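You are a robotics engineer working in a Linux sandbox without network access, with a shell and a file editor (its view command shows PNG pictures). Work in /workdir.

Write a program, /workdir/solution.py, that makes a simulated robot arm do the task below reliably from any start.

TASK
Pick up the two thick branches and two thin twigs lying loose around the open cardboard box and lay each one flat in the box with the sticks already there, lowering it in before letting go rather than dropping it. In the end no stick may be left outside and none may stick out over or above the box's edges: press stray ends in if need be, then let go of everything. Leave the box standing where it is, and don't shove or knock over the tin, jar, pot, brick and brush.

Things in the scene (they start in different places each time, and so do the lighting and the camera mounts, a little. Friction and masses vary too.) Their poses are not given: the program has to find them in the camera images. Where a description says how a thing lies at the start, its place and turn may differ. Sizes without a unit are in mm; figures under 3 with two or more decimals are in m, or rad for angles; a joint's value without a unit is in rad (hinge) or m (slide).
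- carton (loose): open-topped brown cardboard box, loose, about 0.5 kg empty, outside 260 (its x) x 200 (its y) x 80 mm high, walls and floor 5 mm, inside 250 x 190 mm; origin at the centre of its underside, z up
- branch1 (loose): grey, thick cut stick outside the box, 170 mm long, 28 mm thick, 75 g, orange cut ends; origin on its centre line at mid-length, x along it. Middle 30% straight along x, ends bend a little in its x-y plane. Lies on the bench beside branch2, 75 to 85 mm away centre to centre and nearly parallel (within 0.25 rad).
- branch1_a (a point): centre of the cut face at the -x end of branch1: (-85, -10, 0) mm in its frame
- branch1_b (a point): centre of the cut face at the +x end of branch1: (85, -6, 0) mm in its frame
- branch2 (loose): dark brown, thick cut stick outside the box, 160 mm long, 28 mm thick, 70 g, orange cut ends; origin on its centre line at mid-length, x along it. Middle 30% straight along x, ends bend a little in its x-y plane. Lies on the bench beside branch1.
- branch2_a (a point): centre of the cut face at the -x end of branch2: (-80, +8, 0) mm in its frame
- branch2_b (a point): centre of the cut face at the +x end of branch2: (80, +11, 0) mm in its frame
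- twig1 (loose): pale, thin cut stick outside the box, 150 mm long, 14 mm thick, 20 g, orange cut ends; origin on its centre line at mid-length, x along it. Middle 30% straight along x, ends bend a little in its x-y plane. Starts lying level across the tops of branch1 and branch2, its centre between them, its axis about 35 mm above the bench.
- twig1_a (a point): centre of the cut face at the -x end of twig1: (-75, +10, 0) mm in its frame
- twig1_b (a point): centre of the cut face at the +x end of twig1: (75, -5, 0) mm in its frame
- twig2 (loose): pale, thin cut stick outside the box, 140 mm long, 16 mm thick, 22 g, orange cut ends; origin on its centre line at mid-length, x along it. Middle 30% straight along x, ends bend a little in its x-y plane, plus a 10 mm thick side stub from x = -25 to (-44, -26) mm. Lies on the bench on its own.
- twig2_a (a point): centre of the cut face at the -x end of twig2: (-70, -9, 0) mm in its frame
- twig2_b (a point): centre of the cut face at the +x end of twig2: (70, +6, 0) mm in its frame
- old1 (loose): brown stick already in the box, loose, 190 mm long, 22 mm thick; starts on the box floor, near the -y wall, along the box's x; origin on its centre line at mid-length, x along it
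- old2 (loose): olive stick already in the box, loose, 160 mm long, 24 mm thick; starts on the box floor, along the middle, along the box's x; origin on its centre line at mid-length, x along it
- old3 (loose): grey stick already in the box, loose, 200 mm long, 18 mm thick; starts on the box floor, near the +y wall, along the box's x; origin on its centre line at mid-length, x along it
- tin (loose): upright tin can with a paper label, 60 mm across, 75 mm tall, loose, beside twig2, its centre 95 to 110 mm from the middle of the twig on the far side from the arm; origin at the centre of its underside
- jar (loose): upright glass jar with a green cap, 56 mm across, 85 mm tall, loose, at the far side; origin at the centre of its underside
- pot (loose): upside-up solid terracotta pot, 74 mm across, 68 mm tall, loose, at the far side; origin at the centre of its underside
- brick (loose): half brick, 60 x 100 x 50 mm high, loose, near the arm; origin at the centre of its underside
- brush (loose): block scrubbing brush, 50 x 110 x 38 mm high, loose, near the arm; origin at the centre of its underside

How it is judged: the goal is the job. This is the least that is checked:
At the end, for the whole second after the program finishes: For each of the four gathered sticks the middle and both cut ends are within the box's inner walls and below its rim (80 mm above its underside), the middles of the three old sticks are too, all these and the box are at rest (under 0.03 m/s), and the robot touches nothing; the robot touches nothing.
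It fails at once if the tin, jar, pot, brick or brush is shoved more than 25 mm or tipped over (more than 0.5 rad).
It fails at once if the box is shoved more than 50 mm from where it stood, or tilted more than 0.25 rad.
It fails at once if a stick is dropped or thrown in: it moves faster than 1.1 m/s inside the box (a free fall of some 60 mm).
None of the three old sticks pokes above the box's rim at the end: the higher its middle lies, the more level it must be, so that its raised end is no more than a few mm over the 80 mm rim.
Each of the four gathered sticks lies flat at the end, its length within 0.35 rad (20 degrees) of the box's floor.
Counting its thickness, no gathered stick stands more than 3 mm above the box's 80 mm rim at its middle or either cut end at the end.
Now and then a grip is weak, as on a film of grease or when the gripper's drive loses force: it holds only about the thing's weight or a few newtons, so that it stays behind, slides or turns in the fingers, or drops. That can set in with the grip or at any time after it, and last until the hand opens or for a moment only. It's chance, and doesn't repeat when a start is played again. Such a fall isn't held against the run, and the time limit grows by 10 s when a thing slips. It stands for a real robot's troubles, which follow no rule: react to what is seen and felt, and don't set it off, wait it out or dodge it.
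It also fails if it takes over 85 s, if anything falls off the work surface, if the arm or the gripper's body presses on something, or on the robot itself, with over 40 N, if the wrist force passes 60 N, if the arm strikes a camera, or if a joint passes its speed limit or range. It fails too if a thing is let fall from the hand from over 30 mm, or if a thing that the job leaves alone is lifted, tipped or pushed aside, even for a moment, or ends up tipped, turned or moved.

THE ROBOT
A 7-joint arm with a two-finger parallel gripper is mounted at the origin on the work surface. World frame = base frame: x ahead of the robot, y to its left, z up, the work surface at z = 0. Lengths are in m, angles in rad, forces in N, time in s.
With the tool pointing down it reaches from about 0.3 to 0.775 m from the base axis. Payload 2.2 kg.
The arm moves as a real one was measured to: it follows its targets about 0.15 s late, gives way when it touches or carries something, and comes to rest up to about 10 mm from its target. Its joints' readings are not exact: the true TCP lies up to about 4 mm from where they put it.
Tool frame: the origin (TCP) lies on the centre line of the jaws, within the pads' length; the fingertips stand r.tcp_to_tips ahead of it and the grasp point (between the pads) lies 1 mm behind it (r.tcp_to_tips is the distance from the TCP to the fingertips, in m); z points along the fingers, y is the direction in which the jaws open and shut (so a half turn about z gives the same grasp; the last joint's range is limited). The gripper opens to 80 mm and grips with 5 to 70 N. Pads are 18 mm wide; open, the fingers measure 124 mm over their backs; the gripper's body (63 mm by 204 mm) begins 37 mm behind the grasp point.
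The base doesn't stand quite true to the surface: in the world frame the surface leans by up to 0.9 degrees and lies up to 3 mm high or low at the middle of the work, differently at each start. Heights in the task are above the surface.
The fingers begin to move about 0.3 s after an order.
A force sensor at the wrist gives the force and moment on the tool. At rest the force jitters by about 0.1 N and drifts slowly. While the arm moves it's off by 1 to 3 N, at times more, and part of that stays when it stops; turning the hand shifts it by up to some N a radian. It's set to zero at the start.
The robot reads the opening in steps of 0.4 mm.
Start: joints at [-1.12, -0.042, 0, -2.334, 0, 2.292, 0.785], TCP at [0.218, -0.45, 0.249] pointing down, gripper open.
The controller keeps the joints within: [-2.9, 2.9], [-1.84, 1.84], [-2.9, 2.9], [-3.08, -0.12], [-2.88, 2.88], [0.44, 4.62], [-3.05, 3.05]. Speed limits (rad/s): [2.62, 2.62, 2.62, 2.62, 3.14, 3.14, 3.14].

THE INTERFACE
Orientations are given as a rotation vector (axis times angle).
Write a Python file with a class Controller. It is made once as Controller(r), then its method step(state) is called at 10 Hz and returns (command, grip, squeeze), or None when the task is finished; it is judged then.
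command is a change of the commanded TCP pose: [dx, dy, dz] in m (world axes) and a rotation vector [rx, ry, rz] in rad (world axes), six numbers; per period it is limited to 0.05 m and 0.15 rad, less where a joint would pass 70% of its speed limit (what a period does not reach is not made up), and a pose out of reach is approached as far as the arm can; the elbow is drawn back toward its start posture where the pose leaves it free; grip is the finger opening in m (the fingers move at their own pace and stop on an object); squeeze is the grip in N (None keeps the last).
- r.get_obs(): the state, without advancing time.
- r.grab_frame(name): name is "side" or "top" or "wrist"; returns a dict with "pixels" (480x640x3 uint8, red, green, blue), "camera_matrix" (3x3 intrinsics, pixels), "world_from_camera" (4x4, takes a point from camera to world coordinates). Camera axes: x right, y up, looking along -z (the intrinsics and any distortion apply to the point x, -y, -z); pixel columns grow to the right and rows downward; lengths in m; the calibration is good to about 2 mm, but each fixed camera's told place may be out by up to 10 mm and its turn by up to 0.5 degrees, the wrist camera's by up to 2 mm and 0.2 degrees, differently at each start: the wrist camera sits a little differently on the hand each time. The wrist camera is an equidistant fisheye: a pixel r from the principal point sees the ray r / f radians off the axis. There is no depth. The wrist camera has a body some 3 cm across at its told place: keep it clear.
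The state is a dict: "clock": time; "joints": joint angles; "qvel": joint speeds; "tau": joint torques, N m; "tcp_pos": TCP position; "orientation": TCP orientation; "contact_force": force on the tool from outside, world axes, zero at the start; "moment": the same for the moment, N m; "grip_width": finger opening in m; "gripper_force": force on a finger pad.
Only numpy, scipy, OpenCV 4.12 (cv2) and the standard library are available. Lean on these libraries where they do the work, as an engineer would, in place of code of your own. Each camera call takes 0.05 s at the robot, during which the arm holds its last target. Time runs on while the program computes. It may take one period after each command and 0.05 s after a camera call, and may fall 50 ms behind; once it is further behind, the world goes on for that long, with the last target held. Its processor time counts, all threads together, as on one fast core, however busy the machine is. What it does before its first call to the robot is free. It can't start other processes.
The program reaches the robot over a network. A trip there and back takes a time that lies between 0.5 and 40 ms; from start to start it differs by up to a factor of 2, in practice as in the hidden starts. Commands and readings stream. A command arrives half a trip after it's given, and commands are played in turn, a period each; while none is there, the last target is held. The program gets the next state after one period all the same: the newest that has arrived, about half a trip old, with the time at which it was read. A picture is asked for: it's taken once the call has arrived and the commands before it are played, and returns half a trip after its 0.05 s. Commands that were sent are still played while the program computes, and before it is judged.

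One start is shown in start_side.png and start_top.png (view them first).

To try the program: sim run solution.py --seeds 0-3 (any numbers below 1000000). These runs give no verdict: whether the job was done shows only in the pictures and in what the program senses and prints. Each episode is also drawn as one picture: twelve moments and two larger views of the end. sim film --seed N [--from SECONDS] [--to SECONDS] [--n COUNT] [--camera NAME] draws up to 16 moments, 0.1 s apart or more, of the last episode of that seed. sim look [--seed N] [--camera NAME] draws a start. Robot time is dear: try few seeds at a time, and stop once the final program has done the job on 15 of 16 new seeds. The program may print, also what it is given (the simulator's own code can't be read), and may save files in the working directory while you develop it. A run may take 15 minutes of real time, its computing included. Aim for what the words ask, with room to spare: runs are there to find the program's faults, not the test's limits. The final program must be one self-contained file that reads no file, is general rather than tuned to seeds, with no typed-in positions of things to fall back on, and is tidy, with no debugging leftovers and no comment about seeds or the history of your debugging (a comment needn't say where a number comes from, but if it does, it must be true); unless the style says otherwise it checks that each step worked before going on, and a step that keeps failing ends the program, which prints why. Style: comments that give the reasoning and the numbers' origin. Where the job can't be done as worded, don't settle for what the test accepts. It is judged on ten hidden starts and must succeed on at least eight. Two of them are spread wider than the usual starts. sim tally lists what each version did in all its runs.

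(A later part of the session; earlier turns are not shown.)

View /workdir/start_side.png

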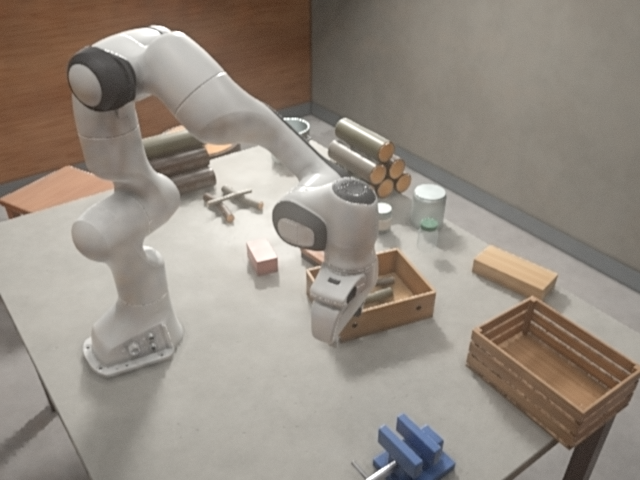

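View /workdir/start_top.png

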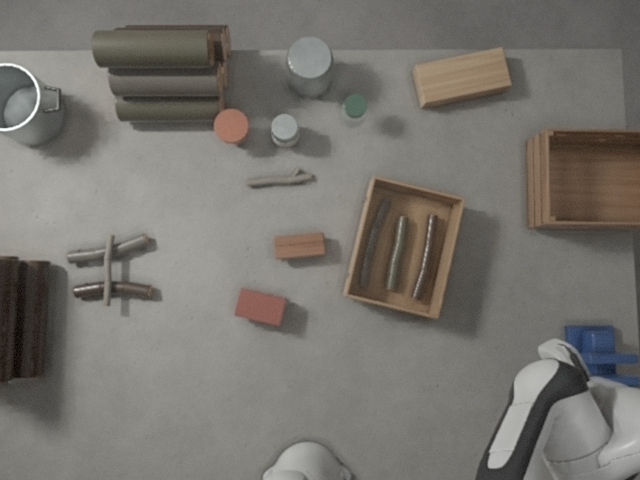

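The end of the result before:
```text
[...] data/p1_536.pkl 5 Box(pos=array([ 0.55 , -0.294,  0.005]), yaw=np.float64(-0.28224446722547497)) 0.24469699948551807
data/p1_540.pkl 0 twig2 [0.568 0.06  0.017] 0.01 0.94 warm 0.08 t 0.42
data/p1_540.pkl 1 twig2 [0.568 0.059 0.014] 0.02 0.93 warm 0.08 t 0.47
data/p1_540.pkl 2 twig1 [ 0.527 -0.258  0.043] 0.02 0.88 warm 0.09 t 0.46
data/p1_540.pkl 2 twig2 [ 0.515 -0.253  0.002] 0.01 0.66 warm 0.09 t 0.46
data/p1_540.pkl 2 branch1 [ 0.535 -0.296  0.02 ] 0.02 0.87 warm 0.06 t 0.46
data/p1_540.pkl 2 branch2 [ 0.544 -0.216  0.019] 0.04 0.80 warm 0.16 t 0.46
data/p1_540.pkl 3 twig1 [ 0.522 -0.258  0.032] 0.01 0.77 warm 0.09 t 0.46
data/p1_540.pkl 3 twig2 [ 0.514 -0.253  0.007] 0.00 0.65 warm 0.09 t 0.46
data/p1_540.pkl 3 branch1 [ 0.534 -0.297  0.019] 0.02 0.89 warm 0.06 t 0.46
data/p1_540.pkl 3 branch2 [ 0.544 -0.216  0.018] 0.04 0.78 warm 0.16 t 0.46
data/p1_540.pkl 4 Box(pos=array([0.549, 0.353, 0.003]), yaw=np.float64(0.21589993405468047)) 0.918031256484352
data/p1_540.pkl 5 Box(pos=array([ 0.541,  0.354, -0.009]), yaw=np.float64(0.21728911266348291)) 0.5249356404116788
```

```bash
cd /workdir; cat > dev/t5.py <<'E'
from lib import *
ims=[]
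for f,k in (('data/p1_536.pkl',0),('data/p1_540.pkl',2),('data/p1_540.pkl',3)):
    tag,fr,st=pickle.load(open(f,'rb'))['shots'][k]
    v=View(fr,(st['tcp_pos'],Rotation.from_rotvec(st['orientation']).as_matrix(),st['grip_width']))
    s=[s for s in find_sticks([v],np.r_[st['tcp_pos'][:2],0],KINDS,[],False) if s.score>.75 and not s.kind.thick][0]
    P=v.project(silhouette(s.kind,s.pos,s.R,v.eye,24)[0])
    for src in (fr['pixels'][...,::-1].copy(),cv2.applyColorMap(np.uint8(np.clip(np.nan_to_num(v.layers[...,0])*200+40,0,255)),cv2.COLORMAP_TURBO)):
      for e in v.project(s.ends()):
        o=np.int32(e)-30
        im=cv2.resize(src[o[1]:o[1]+60,o[0]:o[0]+60],None,fx=6,fy=6,interpolation=cv2.INTER_NEAREST)
        for p in P: cv2.circle(im,tuple(np.int32((p-o+.5)*6)),2,(255,0,255),-1)
        ims.append(im)
d=pickle.load(open('data/p1_508.pkl','rb'));tag,fr,st=d['shots'][4]
v=View(fr,(st['tcp_pos'],Rotation.from_rotvec(st['orientation']).as_matrix(),st['grip_width']))
b,_=fit_box(v,Scene(View(d['top'])).box); P=v.project(rim_points(b,0,200)[0])
for e in P[[100,300,500,700]]:
    o=np.int32(e)-30
    im=cv2.resize(fr['pixels'][o[1]:o[1]+60,o[0]:o[0]+60,::-1],None,fx=6,fy=6,interpolation=cv2.INTER_NEAREST)
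    for p in P: cv2.circle(im,tuple(np.int32((p-o+.5)*6)),1,(255,0,255),-1)
    ims.append(im)
mosaic(ims,4)
E
python3 dev/t5.py
```

View /workdir/pics/c.png

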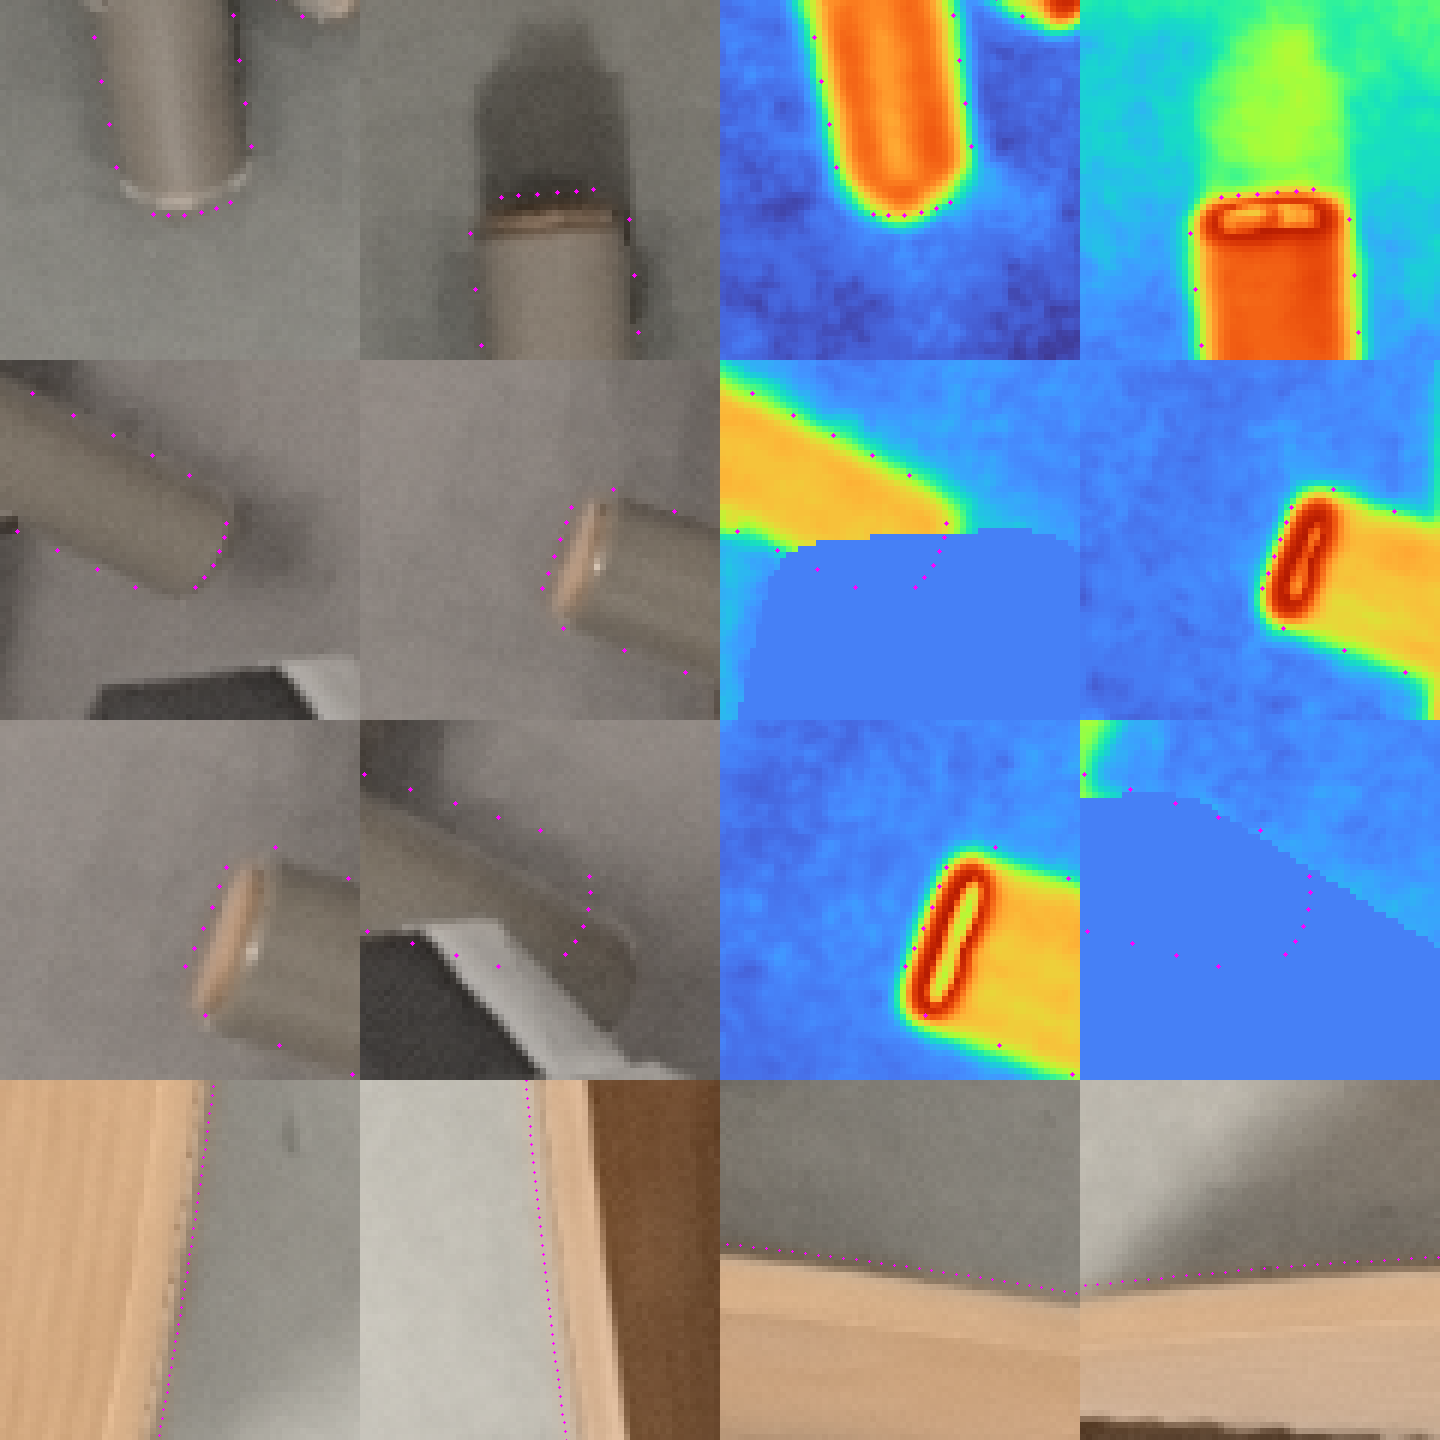

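```bash
cd /workdir; cat > dev/ed.py <<'E'
class Ed:
    def __init__(s): s.s=open('/workdir/solution.py').read()
    def rep(s,a,b):
        assert a in s.s,a
        s.s=s.s.replace(a,b)
    def between(s,a,b,new):
        i=s.s.index(a); j=s.s.index(b,i) if b else len(s.s)
        s.s=s.s[:i]+new+s.s[j:]
    def save(s): open('/workdir/solution.py','w').write(s.s)
E
PYTHONPATH=dev python3 - <<'E'
from ed import *
e=Ed()
e.rep("def silhouette(kind, pos, R, eye, count):","def silhouette(kind, pos, R, eye, count, caps=True):")
e.between('    """Points on the outline of a stick',"    s = np.linspace(-0.47",'''    """Points on a stick's outline as seen from `eye`, and the outward direction at each.

    The last 2 * (count // 4) lie on the ends. Without `caps` the orange cut faces are left
    out, as against cardboard they don't show.
    """
''')
e.between("    for angle in np.linspace(-0.6, 0.6, count // 4)","        outward.append(tangent","""    # A cut face turned to the eye is outlined by its far arc; its orange bleeds about 1 mm.
    if caps:
        centre, towards = centre + 0.001 * tangent, -np.sign(facing) * towards
    for angle in np.linspace(-0.6, 0.6, count // 4):
        points.append((centre + kind.radius * (np.cos(angle) * towards + np.sin(angle) * across))[..., -2:, :])
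""")
e.rep('''    def outline(change, eye):
        return silhouette(stick.kind, *stick.nudged(change, pivot, frame), eye, 24)
''','''    points, outward = silhouette(stick.kind, stick.pos, stick.R, views[0].eye, 24)
    on_bench = np.mean(views[0].read(views[0].cardboard, points + 0.008 * outward, 0)) < 0.15

    def outline(change, eye):
        return silhouette(stick.kind, *stick.nudged(change, pivot, frame), eye, 24, on_bench)
''')
e.rep("np.arange(len(outline(np.zeros(6), views[0].eye)[0]))[::-1] < 12","np.arange(len(points)) >= len(points) - 12")
e.rep("np.clip(view.tint / 0.25, 0, 1)","np.clip(view.tint / 0.45, 0, 1)")
e.rep("fall / 0.15)","fall / 0.10)")
e.between("    def same_as","    def lies_under",'''    def same_as(self, other, eye):
        """Whether, seen from `eye`, the two cover much the same line."""
        rays = other.spine() - eye
        level = eye + rays * (self.pos[2] - eye[2]) / (other.pos[2] - eye[2])
        return np.mean(self.plan_gap(level) < 0.65 * (self.kind.radius + other.kind.radius)) > 0.5

''')
e.rep("stick.same_as(other)","stick.same_as(other, view.eye)"); e.rep("fit.same_as(other)","fit.same_as(other, view.eye)"); e.rep("a.same_as(b)","a.same_as(b, view.eye)"); e.rep("fit.same_as(s)","fit.same_as(s, views[0].eye)")
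e.rep('''            self.sticks[stick.kind] = stick
            self.scene.register''','''            if np.linalg.norm(stick.pos[:2] - xy) > 0.13 or self.box.outside(stick.pos) < 0.02:
                continue        # seen too far aside to trust, or one of the old sticks
            self.sticks[stick.kind] = stick
            self.scene.register''')
e.save()
E
python3 dev/t4.py; rm data/run_*; python3 dev/mk.py; sim run dev/run.py --seeds 2-5; tail -n 100 data/run_*.txt | grep -v plan_ | cut -c1-200
```

```text
data/p1_508.pkl 0 twig2 [0.494 0.095 0.015] 0.01 0.94 warm 0.09 t 0.50
data/p1_508.pkl 1 twig2 [0.494 0.095 0.014] 0.04 0.92 warm 0.09 t 0.52
data/p1_508.pkl 2 twig1 [0.429 0.358 0.035] 0.01 0.96 warm 0.08 t 0.50
data/p1_508.pkl 2 branch1 [0.399 0.329 0.014] 0.00 0.87 warm 0.06 t 0.50
data/p1_508.pkl 2 branch2 [0.467 0.372 0.013] 0.02 0.87 warm 0.22 t 0.50
data/p1_508.pkl 3 twig1 [0.429 0.358 0.033] 0.00 0.89 warm 0.08 t 0.51
data/p1_508.pkl 3 branch1 [0.399 0.328 0.013] 0.00 0.92 warm 0.05 t 0.52
data/p1_508.pkl 3 branch2 [0.467 0.372 0.012] 0.02 0.82 warm 0.22 t 0.52
data/p1_508.pkl 4 Box(pos=array([ 0.515, -0.348,  0.009]), yaw=np.float64(0.15570299388608425)) 0.7948786262675881
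data/p1_508.pkl 5 Box(pos=array([ 0.527, -0.353, -0.003]), yaw=np.float64(0.060466874010618024)) 0.11807123170027473
data/p1_536.pkl 0 twig1 [ 0.567 -0.23   0.044] 0.00 0.57 warm nan t 0.49
data/p1_536.pkl 0 twig2 [ 0.669 -0.101  0.013] 0.01 0.96 warm 0.10 t 0.49
data/p1_536.pkl 1 twig2 [ 0.669 -0.1    0.009] 0.02 0.95 warm 0.09 t 0.50
data/p1_536.pkl 2 twig1 [0.452 0.341 0.034] 0.01 1.00 warm 0.10 t 0.47
data/p1_536.pkl 2 branch1 [0.415 0.344 0.009] 0.02 0.88 warm 0.09 t 0.47
data/p1_536.pkl 2 branch2 [0.496 0.348 0.011] 0.01 0.86 warm 0.24 t 0.47
data/p1_536.pkl 3 twig1 [0.452 0.341 0.031] 0.00 0.87 warm 0.10 t 0.50
data/p1_536.pkl 3 branch1 [0.414 0.344 0.009] 0.02 0.89 warm 0.09 t 0.50
data/p1_536.pkl 3 branch2 [0.496 0.348 0.009] 0.03 0.85 warm 0.23 t 0.50
data/p1_536.pkl 4 Box(pos=array([ 0.547, -0.293,  0.002]), yaw=np.float64(-0.27961360790078066)) 0.7396143279784045
data/p1_536.pkl 5 Box(pos=array([ 0.546, -0.293,  0.003]), yaw=np.float64(-0.27993584335632155)) 0.2811463038859654
data/p1_540.pkl 0 twig2 [0.567 0.059 0.012] 0.01 0.95 warm 0.08 t 0.45
data/p1_540.pkl 1 twig2 [0.567 0.058 0.011] 0.00 0.94 warm 0.08 t 0.49
data/p1_540.pkl 2 twig1 [ 0.524 -0.26   0.037] 0.00 0.87 warm 0.09 t 0.45
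data/p1_540.pkl 2 branch1 [ 0.533 -0.298  0.017] 0.01 0.89 warm 0.06 t 0.45
data/p1_540.pkl 2 branch2 [ 0.542 -0.217  0.015] 0.03 0.85 warm 0.16 t 0.45
data/p1_540.pkl 3 twig1 [ 0.523 -0.261  0.035] 0.00 0.79 warm 0.08 t 0.48
data/p1_540.pkl 3 branch1 [ 0.533 -0.298  0.017] 0.00 0.90 warm 0.06 t 0.48
data/p1_540.pkl 3 branch2 [ 0.542 -0.217  0.014] 0.03 0.82 warm 0.16 t 0.48
data/p1_540.pkl 4 Box(pos=array([0.549, 0.353, 0.002]), yaw=np.float64(0.217297274207868)) 0.9473944319846411
data/p1_540.pkl 5 Box(pos=array([ 0.54 ,  0.354, -0.011]), yaw=np.float64(0.21933051223338423)) 0.5390927587183391
seed 2: ran (75.13 s, 3.4 s of it while the program computed)
  peaks (forces smoothed over 0.04 s; joint_speed as a share of its limit): {'wrist_N': 5.47, 'joint_speed': 0.56}
  printed:
     73.4 s  all four sticks lie flat in the box
    rec 52786
seed 3: ran (64.47 s, 2.47 s of it while the program computed)
  peaks (forces smoothed over 0.04 s; joint_speed as a share of its limit): {'wrist_N': 5.99, 'joint_speed': 0.45}
  printed:
     62.7 s  all four sticks lie flat in the box
    rec 29190
seed 4: ran (60.21 s, 2.56 s of it while the program computed)
  peaks (forces smoothed over 0.04 s; joint_speed as a share of its limit): {'wrist_N': 7.41, 'joint_speed': 0.52}
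  printed:
     58.5 s  all four sticks lie flat in the box
    rec 61412
seed 5: ran (60.91 s, 2.51 s of it while the program computed)
  peaks (forces smoothed over 0.04 s; joint_speed as a share of its limit): {'wrist_N': 6.4, 'joint_speed': 0.51}
  printed:
     59.1 s  all four sticks lie flat in the box
    rec 59234
seed 2 drawn, picture: /workdir/pics/film_56_2.png
seed 3 drawn, picture: /workdir/pics/film_56_3.png
seed 4 drawn, picture: /workdir/pics/film_56_4.png
seed 5 drawn, picture: /workdir/pics/film_56_5.png
4 run
==> data/run_29190.txt <==
  4.0 find_sticks[0.48s] twig1 [0.489 0.288 0.039] sl0.01 hd-2.31 up1.00 sc0.97 ; branch1 [0.517 0.32  0.014] sl0.00 hd2.52 up1.00 sc0.86 ; branch2 [0.468 0.263 0.013] sl0.02 hd2.44 up1.00 sc0.83
  6.7 refit_stick[0.02s] twig1 [0.49  0.288 0.036] sl0.01 hd-2.31 up1.00 sc0.97
 12.6 fit_box[0.01s] Box(pos=array([ 0.5  , -0.368,  0.001]), yaw=np.float64(0.2835116244360569)) ; 0.8820570680549914
 12.6 fit_held[0.02s] twig1 [-0.002  0.     0.   ] sl0.07 hd-3.06 up-1.00 sc0.91
 18.1 find_sticks[0.24s] twig1 [ 0.527 -0.36   0.037] sl0.00 hd-1.23 up0.05 sc0.90
 19.5 find_sticks[0.16s] twig2 [ 0.529 -0.054  0.013] sl0.00 hd-0.24 up1.00 sc0.97
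 21.7 refit_stick[0.02s] twig2 [ 0.531 -0.054  0.01 ] sl0.01 hd-0.24 up0.99 sc0.95
 27.5 fit_box[0.01s] Box(pos=array([ 0.501, -0.366,  0.   ]), yaw=np.float64(0.28106222509612716)) ; 0.8958079081186664
 27.5 fit_held[0.14s] twig2 [-0.031 -0.003  0.004] sl0.06 hd0.03 up-0.99 sc0.57
 33.8 refit_stick[0.03s] twig1 [ 0.527 -0.359  0.037] sl0.03 hd-1.23 up-0.03 sc0.88
 33.8 find_sticks[0.29s] twig2 [ 0.479 -0.37   0.036] sl0.09 hd-1.30 up0.94 sc0.87
 36.4 refit_stick[0.02s] branch1 [0.517 0.32  0.011] sl0.03 hd2.52 up1.00 sc0.84
 42.8 fit_box[0.01s] Box(pos=array([ 0.501, -0.366,  0.001]), yaw=np.float64(0.28112790686328065)) ; 0.8381710580935171
 42.8 fit_held[0.02s] branch1 [-0.002 -0.    -0.003] sl0.01 hd3.13 up-1.00 sc0.89
 48.8 refit_stick[0.03s] twig1 [ 0.532 -0.358  0.037] sl0.03 hd-1.27 up-0.08 sc0.88
 48.8 refit_stick[0.03s] twig2 [ 0.48  -0.371  0.037] sl0.09 hd-1.28 up0.73 sc0.85
 48.8 find_sticks[0.27s] branch1 [ 0.442 -0.382  0.041] sl0.04 hd1.90 up0.72 sc0.89
 51.2 refit_stick[0.02s] branch2 [0.468 0.262 0.01 ] sl0.04 hd2.43 up1.00 sc0.90
 57.5 fit_box[0.01s] Box(pos=array([ 0.501, -0.366,  0.001]), yaw=np.float64(0.28116111993216425)) ; 0.8904715493011606
 57.5 fit_held[0.02s] branch2 [-0.003 -0.001 -0.003] sl0.04 hd-3.14 up-1.00 sc0.87
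 62.7 refit_stick[0.03s] twig1 [ 0.531 -0.361  0.037] sl0.02 hd-1.24 up-0.07 sc0.88
 62.7 refit_stick[0.03s] twig2 [ 0.477 -0.374  0.037] sl0.09 hd-1.32 up0.62 sc0.87
 62.7 refit_stick[0.02s] branch1 [ 0.441 -0.384  0.041] sl0.04 hd1.87 up0.75 sc0.91
 62.7 find_sticks[0.34s] branch2 [ 0.601 -0.336  0.026] sl0.18 hd1.88 up-0.96 sc0.71
 62.7 *** all four sticks lie flat in the box

==> data/run_52786.txt <==
  3.2 find_sticks[0.52s] twig2 [0.622 0.059 0.014] sl0.01 hd-1.25 up1.00 sc0.96
  4.8 refit_stick[0.02s] twig2 [0.622 0.058 0.013] sl0.01 hd-1.25 up1.00 sc0.88
 10.2 fit_box[0.02s] Box(pos=array([ 0.477, -0.253, -0.   ]), yaw=np.float64(0.028715150647807716)) ; 0.9190888215960944
 10.2 fit_held[0.15s] twig2 [-0.033 -0.004  0.002] sl0.02 hd0.05 up-1.00 sc0.56
 15.8 find_sticks[0.29s] twig2 [ 0.49  -0.252  0.037] sl0.03 hd-1.19 up-0.29 sc0.84
 19.7 find_sticks[0.37s] twig1 [0.5   0.272 0.041] sl0.00 hd-1.50 up1.00 sc0.97 ; branch1 [0.499 0.308 0.018] sl0.00 hd-2.91 up1.00 sc0.89 ; branch2 [0.517 0.229 0.017] sl0.00 hd-2.82 up1.00 sc0.87
 20.9 refit_stick[0.02s] twig1 [0.5   0.272 0.039] sl0.00 hd-1.50 up1.00 sc0.98
 26.2 fit_box[0.02s] Box(pos=array([ 0.478, -0.258,  0.   ]), yaw=np.float64(0.03012466262200702)) ; 0.8797106447399443
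 26.2 fit_held[0.02s] twig1 [-0.002 -0.    -0.001] sl0.04 hd-3.05 up-1.00 sc0.85
 32.5 refit_stick[0.08s] twig2 [ 0.498 -0.257  0.037] sl0.01 hd-1.23 up-0.22 sc0.85
 32.5 find_sticks[0.29s] twig1 [ 0.458 -0.26   0.035] sl0.01 hd-1.56 up-0.19 sc0.91
 34.8 refit_stick[0.02s] branch1 [0.497 0.31  0.016] sl0.01 hd-2.90 up1.00 sc0.85
 40.7 fit_box[0.01s] Box(pos=array([ 0.478, -0.258,  0.   ]), yaw=np.float64(0.030244074491198782)) ; 0.8051442515307994
 40.7 fit_held[0.02s] branch1 [-0.001 -0.    -0.001] sl0.02 hd3.12 up-1.00 sc0.92
 47.1 refit_stick[0.03s] twig2 [ 0.497 -0.256  0.037] sl0.01 hd-1.22 up-0.29 sc0.84
 47.1 refit_stick[0.03s] twig1 [ 0.457 -0.26   0.035] sl0.01 hd-1.56 up-0.08 sc0.89
 47.1 find_sticks[0.27s] branch1 [ 0.397 -0.238  0.041] sl0.06 hd-1.51 up0.69 sc0.69
 48.4 refit_stick[0.04s] branch1 [ 0.398 -0.262  0.04 ] sl0.03 hd-1.55 up0.69 sc0.90
 53.8 fit_box[0.01s] Box(pos=array([ 0.478, -0.258,  0.001]), yaw=np.float64(0.029999694366591233)) ; 0.879465709921971
 53.8 fit_held[0.02s] branch1 [-0.021 -0.001 -0.001] sl0.03 hd-3.13 up-0.53 sc0.81
 60.0 refit_stick[0.04s] twig2 [ 0.497 -0.256  0.037] sl0.02 hd-1.22 up-0.27 sc0.83
 60.0 refit_stick[0.03s] twig1 [ 0.456 -0.259  0.035] sl0.01 hd-1.56 up-0.09 sc0.89
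 60.0 find_sticks[0.32s] branch1 [ 0.415 -0.259  0.037] sl0.00 hd-1.52 up0.40 sc0.75
 62.3 refit_stick[0.02s] branch2 [0.515 0.231 0.015] sl0.03 hd-2.82 up1.00 sc0.91
 68.1 fit_box[0.02s] Box(pos=array([ 0.478, -0.258,  0.   ]), yaw=np.float64(0.030377669698497204)) ; 0.862168069927196
 68.1 fit_held[0.02s] branch2 [-0.003 -0.    -0.001] sl0.03 hd3.11 up-1.00 sc0.84
 73.4 refit_stick[0.03s] twig2 [ 0.497 -0.257  0.037] sl0.01 hd-1.20 up-0.29 sc0.84
 73.4 refit_stick[0.02s] twig1 [ 0.456 -0.261  0.035] sl0.01 hd-1.57 up-0.04 sc0.88
 73.4 refit_stick[0.06s] branch1 [ 0.416 -0.26   0.036] sl0.00 hd-1.53 up0.39 sc0.77
 73.4 find_sticks[0.33s] branch2 [ 0.555 -0.254  0.036] sl0.02 hd-1.62 up0.80 sc0.85
 73.4 *** all four sticks lie flat in the box

==> data/run_59234.txt <==
  3.1 find_sticks[0.51s] twig1 [ 0.528 -0.207  0.036] sl0.01 hd1.85 up1.00 sc0.96 ; branch1 [ 0.531 -0.244  0.011] sl0.01 hd0.24 up1.00 sc0.80 ; branch2 [ 0.507 -0.162  0.011] sl0.02 hd0.34 up1.00 sc0
  4.3 refit_stick[0.01s] twig1 [ 0.528 -0.209  0.035] sl0.01 hd1.85 up1.00 sc0.93
 11.2 fit_box[0.01s] Box(pos=array([0.55 , 0.214, 0.005]), yaw=np.float64(-0.1272393722603235)) ; 0.7993103886442625
 11.2 fit_held[0.02s] twig1 [-0.001  0.     0.002] sl0.05 hd-3.03 up-1.00 sc0.86
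 17.2 find_sticks[0.22s] twig1 [0.54  0.217 0.04 ] sl0.01 hd-1.64 up0.25 sc0.91
 18.4 find_sticks[0.16s] twig2 [ 0.579 -0.027  0.011] sl0.00 hd1.98 up1.00 sc0.94
 20.0 refit_stick[0.02s] twig2 [ 0.578 -0.028  0.01 ] sl0.00 hd1.98 up1.00 sc0.94
 25.7 fit_box[0.01s] Box(pos=array([0.55 , 0.215, 0.005]), yaw=np.float64(-0.12806444855301805)) ; 0.8717663126956998
 25.7 fit_held[0.02s] twig2 [-0.025 -0.001  0.001] sl0.07 hd-0.01 up-0.99 sc0.63
 31.1 refit_stick[0.03s] twig1 [0.541 0.217 0.04 ] sl0.01 hd-1.64 up0.16 sc0.90
 31.1 find_sticks[0.31s] twig2 [0.595 0.215 0.039] sl0.05 hd1.49 up0.05 sc0.81
 33.1 refit_stick[0.02s] branch1 [ 0.531 -0.244  0.009] sl0.02 hd0.24 up1.00 sc0.91
 38.8 fit_box[0.01s] Box(pos=array([0.55 , 0.214, 0.005]), yaw=np.float64(-0.12673285163195788)) ; 0.8078056055177586
 38.8 fit_held[0.02s] branch1 [-0.002  0.    -0.002] sl0.00 hd-0.02 up-1.00 sc0.88
 44.9 refit_stick[0.06s] twig1 [0.548 0.217 0.04 ] sl0.01 hd-1.70 up-0.07 sc0.91
 44.9 refit_stick[0.07s] twig2 [0.603 0.213 0.038] sl0.04 hd1.42 up-0.37 sc0.81
 44.9 find_sticks[0.27s] branch1 [0.446 0.234 0.022] sl0.01 hd1.46 up-1.00 sc0.82
 46.9 refit_stick[0.02s] branch2 [ 0.505 -0.164  0.006] sl0.02 hd0.33 up1.00 sc0.91
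 52.8 fit_box[0.02s] Box(pos=array([0.55 , 0.214, 0.005]), yaw=np.float64(-0.127638006550632)) ; 0.787501647533137
 52.8 fit_held[0.02s] branch2 [ 0.001  0.001 -0.001] sl0.03 hd-0.03 up-1.00 sc0.79
 59.1 refit_stick[0.07s] twig1 [0.555 0.217 0.04 ] sl0.01 hd-1.80 up-0.07 sc0.92
 59.1 refit_stick[0.07s] twig2 [0.611 0.213 0.039] sl0.04 hd1.35 up-0.40 sc0.80
 59.1 refit_stick[0.06s] branch1 [0.447 0.234 0.023] sl0.03 hd1.45 up-0.99 sc0.80
 59.1 find_sticks[0.28s] branch2 [0.497 0.223 0.037] sl0.02 hd1.52 up0.53 sc0.85
 59.1 *** all four sticks lie flat in the box

==> data/run_61412.txt <==
  1.7 find_sticks[0.51s] twig1 [ 0.432 -0.343  0.042] sl0.01 hd3.14 up1.00 sc0.93 ; branch2 [ 0.393 -0.343  0.016] sl0.03 hd2.01 up1.00 sc0.84
  3.7 refit_stick[0.02s] twig1 [ 0.433 -0.343  0.042] sl0.01 hd-3.14 up1.00 sc0.97
  9.5 fit_box[0.01s] Box(pos=array([0.549, 0.287, 0.004]), yaw=np.float64(0.2346295904582838)) ; 0.946195888912046
  9.5 fit_held[0.01s] twig1 [-0.001 -0.001  0.   ] sl0.03 hd-3.03 up-1.00 sc0.83
 14.7 find_sticks[0.21s] twig1 [0.564 0.289 0.039] sl0.02 hd1.84 up0.84 sc0.88
 16.1 find_sticks[0.28s] twig2 [ 0.5   -0.005  0.015] sl0.01 hd1.85 up1.00 sc0.95
 17.4 refit_stick[0.02s] twig2 [ 0.5   -0.005  0.013] sl0.00 hd1.85 up1.00 sc0.94
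 23.0 fit_box[0.01s] Box(pos=array([0.55 , 0.286, 0.004]), yaw=np.float64(0.23332579936178596)) ; 0.8177066260947072
 23.0 fit_held[0.02s] twig2 [0.023 0.002 0.001] sl0.04 hd3.14 up-1.00 sc0.64
 28.9 refit_stick[0.02s] twig1 [0.563 0.289 0.04 ] sl0.01 hd1.84 up0.70 sc0.87
 28.9 find_sticks[0.24s] twig2 [0.531 0.276 0.041] sl0.01 hd2.22 up-0.48 sc0.57
 31.2 find_sticks[0.14s] branch1 [ 0.474 -0.335  0.016] sl0.00 hd1.80 up1.00 sc0.88
 32.1 refit_stick[0.02s] branch1 [ 0.473 -0.336  0.015] sl0.02 hd1.80 up1.00 sc0.92
 38.0 fit_box[0.01s] Box(pos=array([0.55 , 0.286, 0.004]), yaw=np.float64(0.2327992294519444)) ; 0.7883894568464822
 38.0 fit_held[0.02s] branch1 [-0.    -0.    -0.003] sl0.02 hd3.12 up-1.00 sc0.86
 43.3 refit_stick[0.03s] twig1 [0.559 0.288 0.04 ] sl0.01 hd1.85 up0.37 sc0.88
 43.3 refit_stick[0.09s] twig2 [0.526 0.281 0.037] sl0.09 hd2.16 up-0.59 sc0.61
 43.3 find_sticks[0.37s] branch1 [0.615 0.288 0.042] sl0.05 hd1.83 up0.86 sc0.67
 45.9 refit_stick[0.02s] branch2 [ 0.393 -0.344  0.014] sl0.05 hd2.01 up1.00 sc0.89
 52.3 fit_box[0.01s] Box(pos=array([0.55 , 0.286, 0.004]), yaw=np.float64(0.23416698775983572)) ; 0.8332296338149809
 52.3 fit_held[0.02s] branch2 [-0.003  0.    -0.002] sl0.02 hd3.10 up-1.00 sc0.88
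 58.5 refit_stick[0.03s] twig1 [0.563 0.29  0.04 ] sl0.01 hd1.84 up0.02 sc0.89
 58.5 refit_stick[0.08s] twig2 [0.533 0.282 0.038] sl0.11 hd2.15 up-0.82 sc0.64
 58.5 refit_stick[0.07s] branch1 [0.62  0.289 0.043] sl0.02 hd1.75 up1.00 sc0.68
 58.5 find_sticks[0.27s] branch2 [0.469 0.269 0.045] sl0.04 hd1.84 up0.84 sc0.89
 58.5 *** all four sticks lie flat in the box
```

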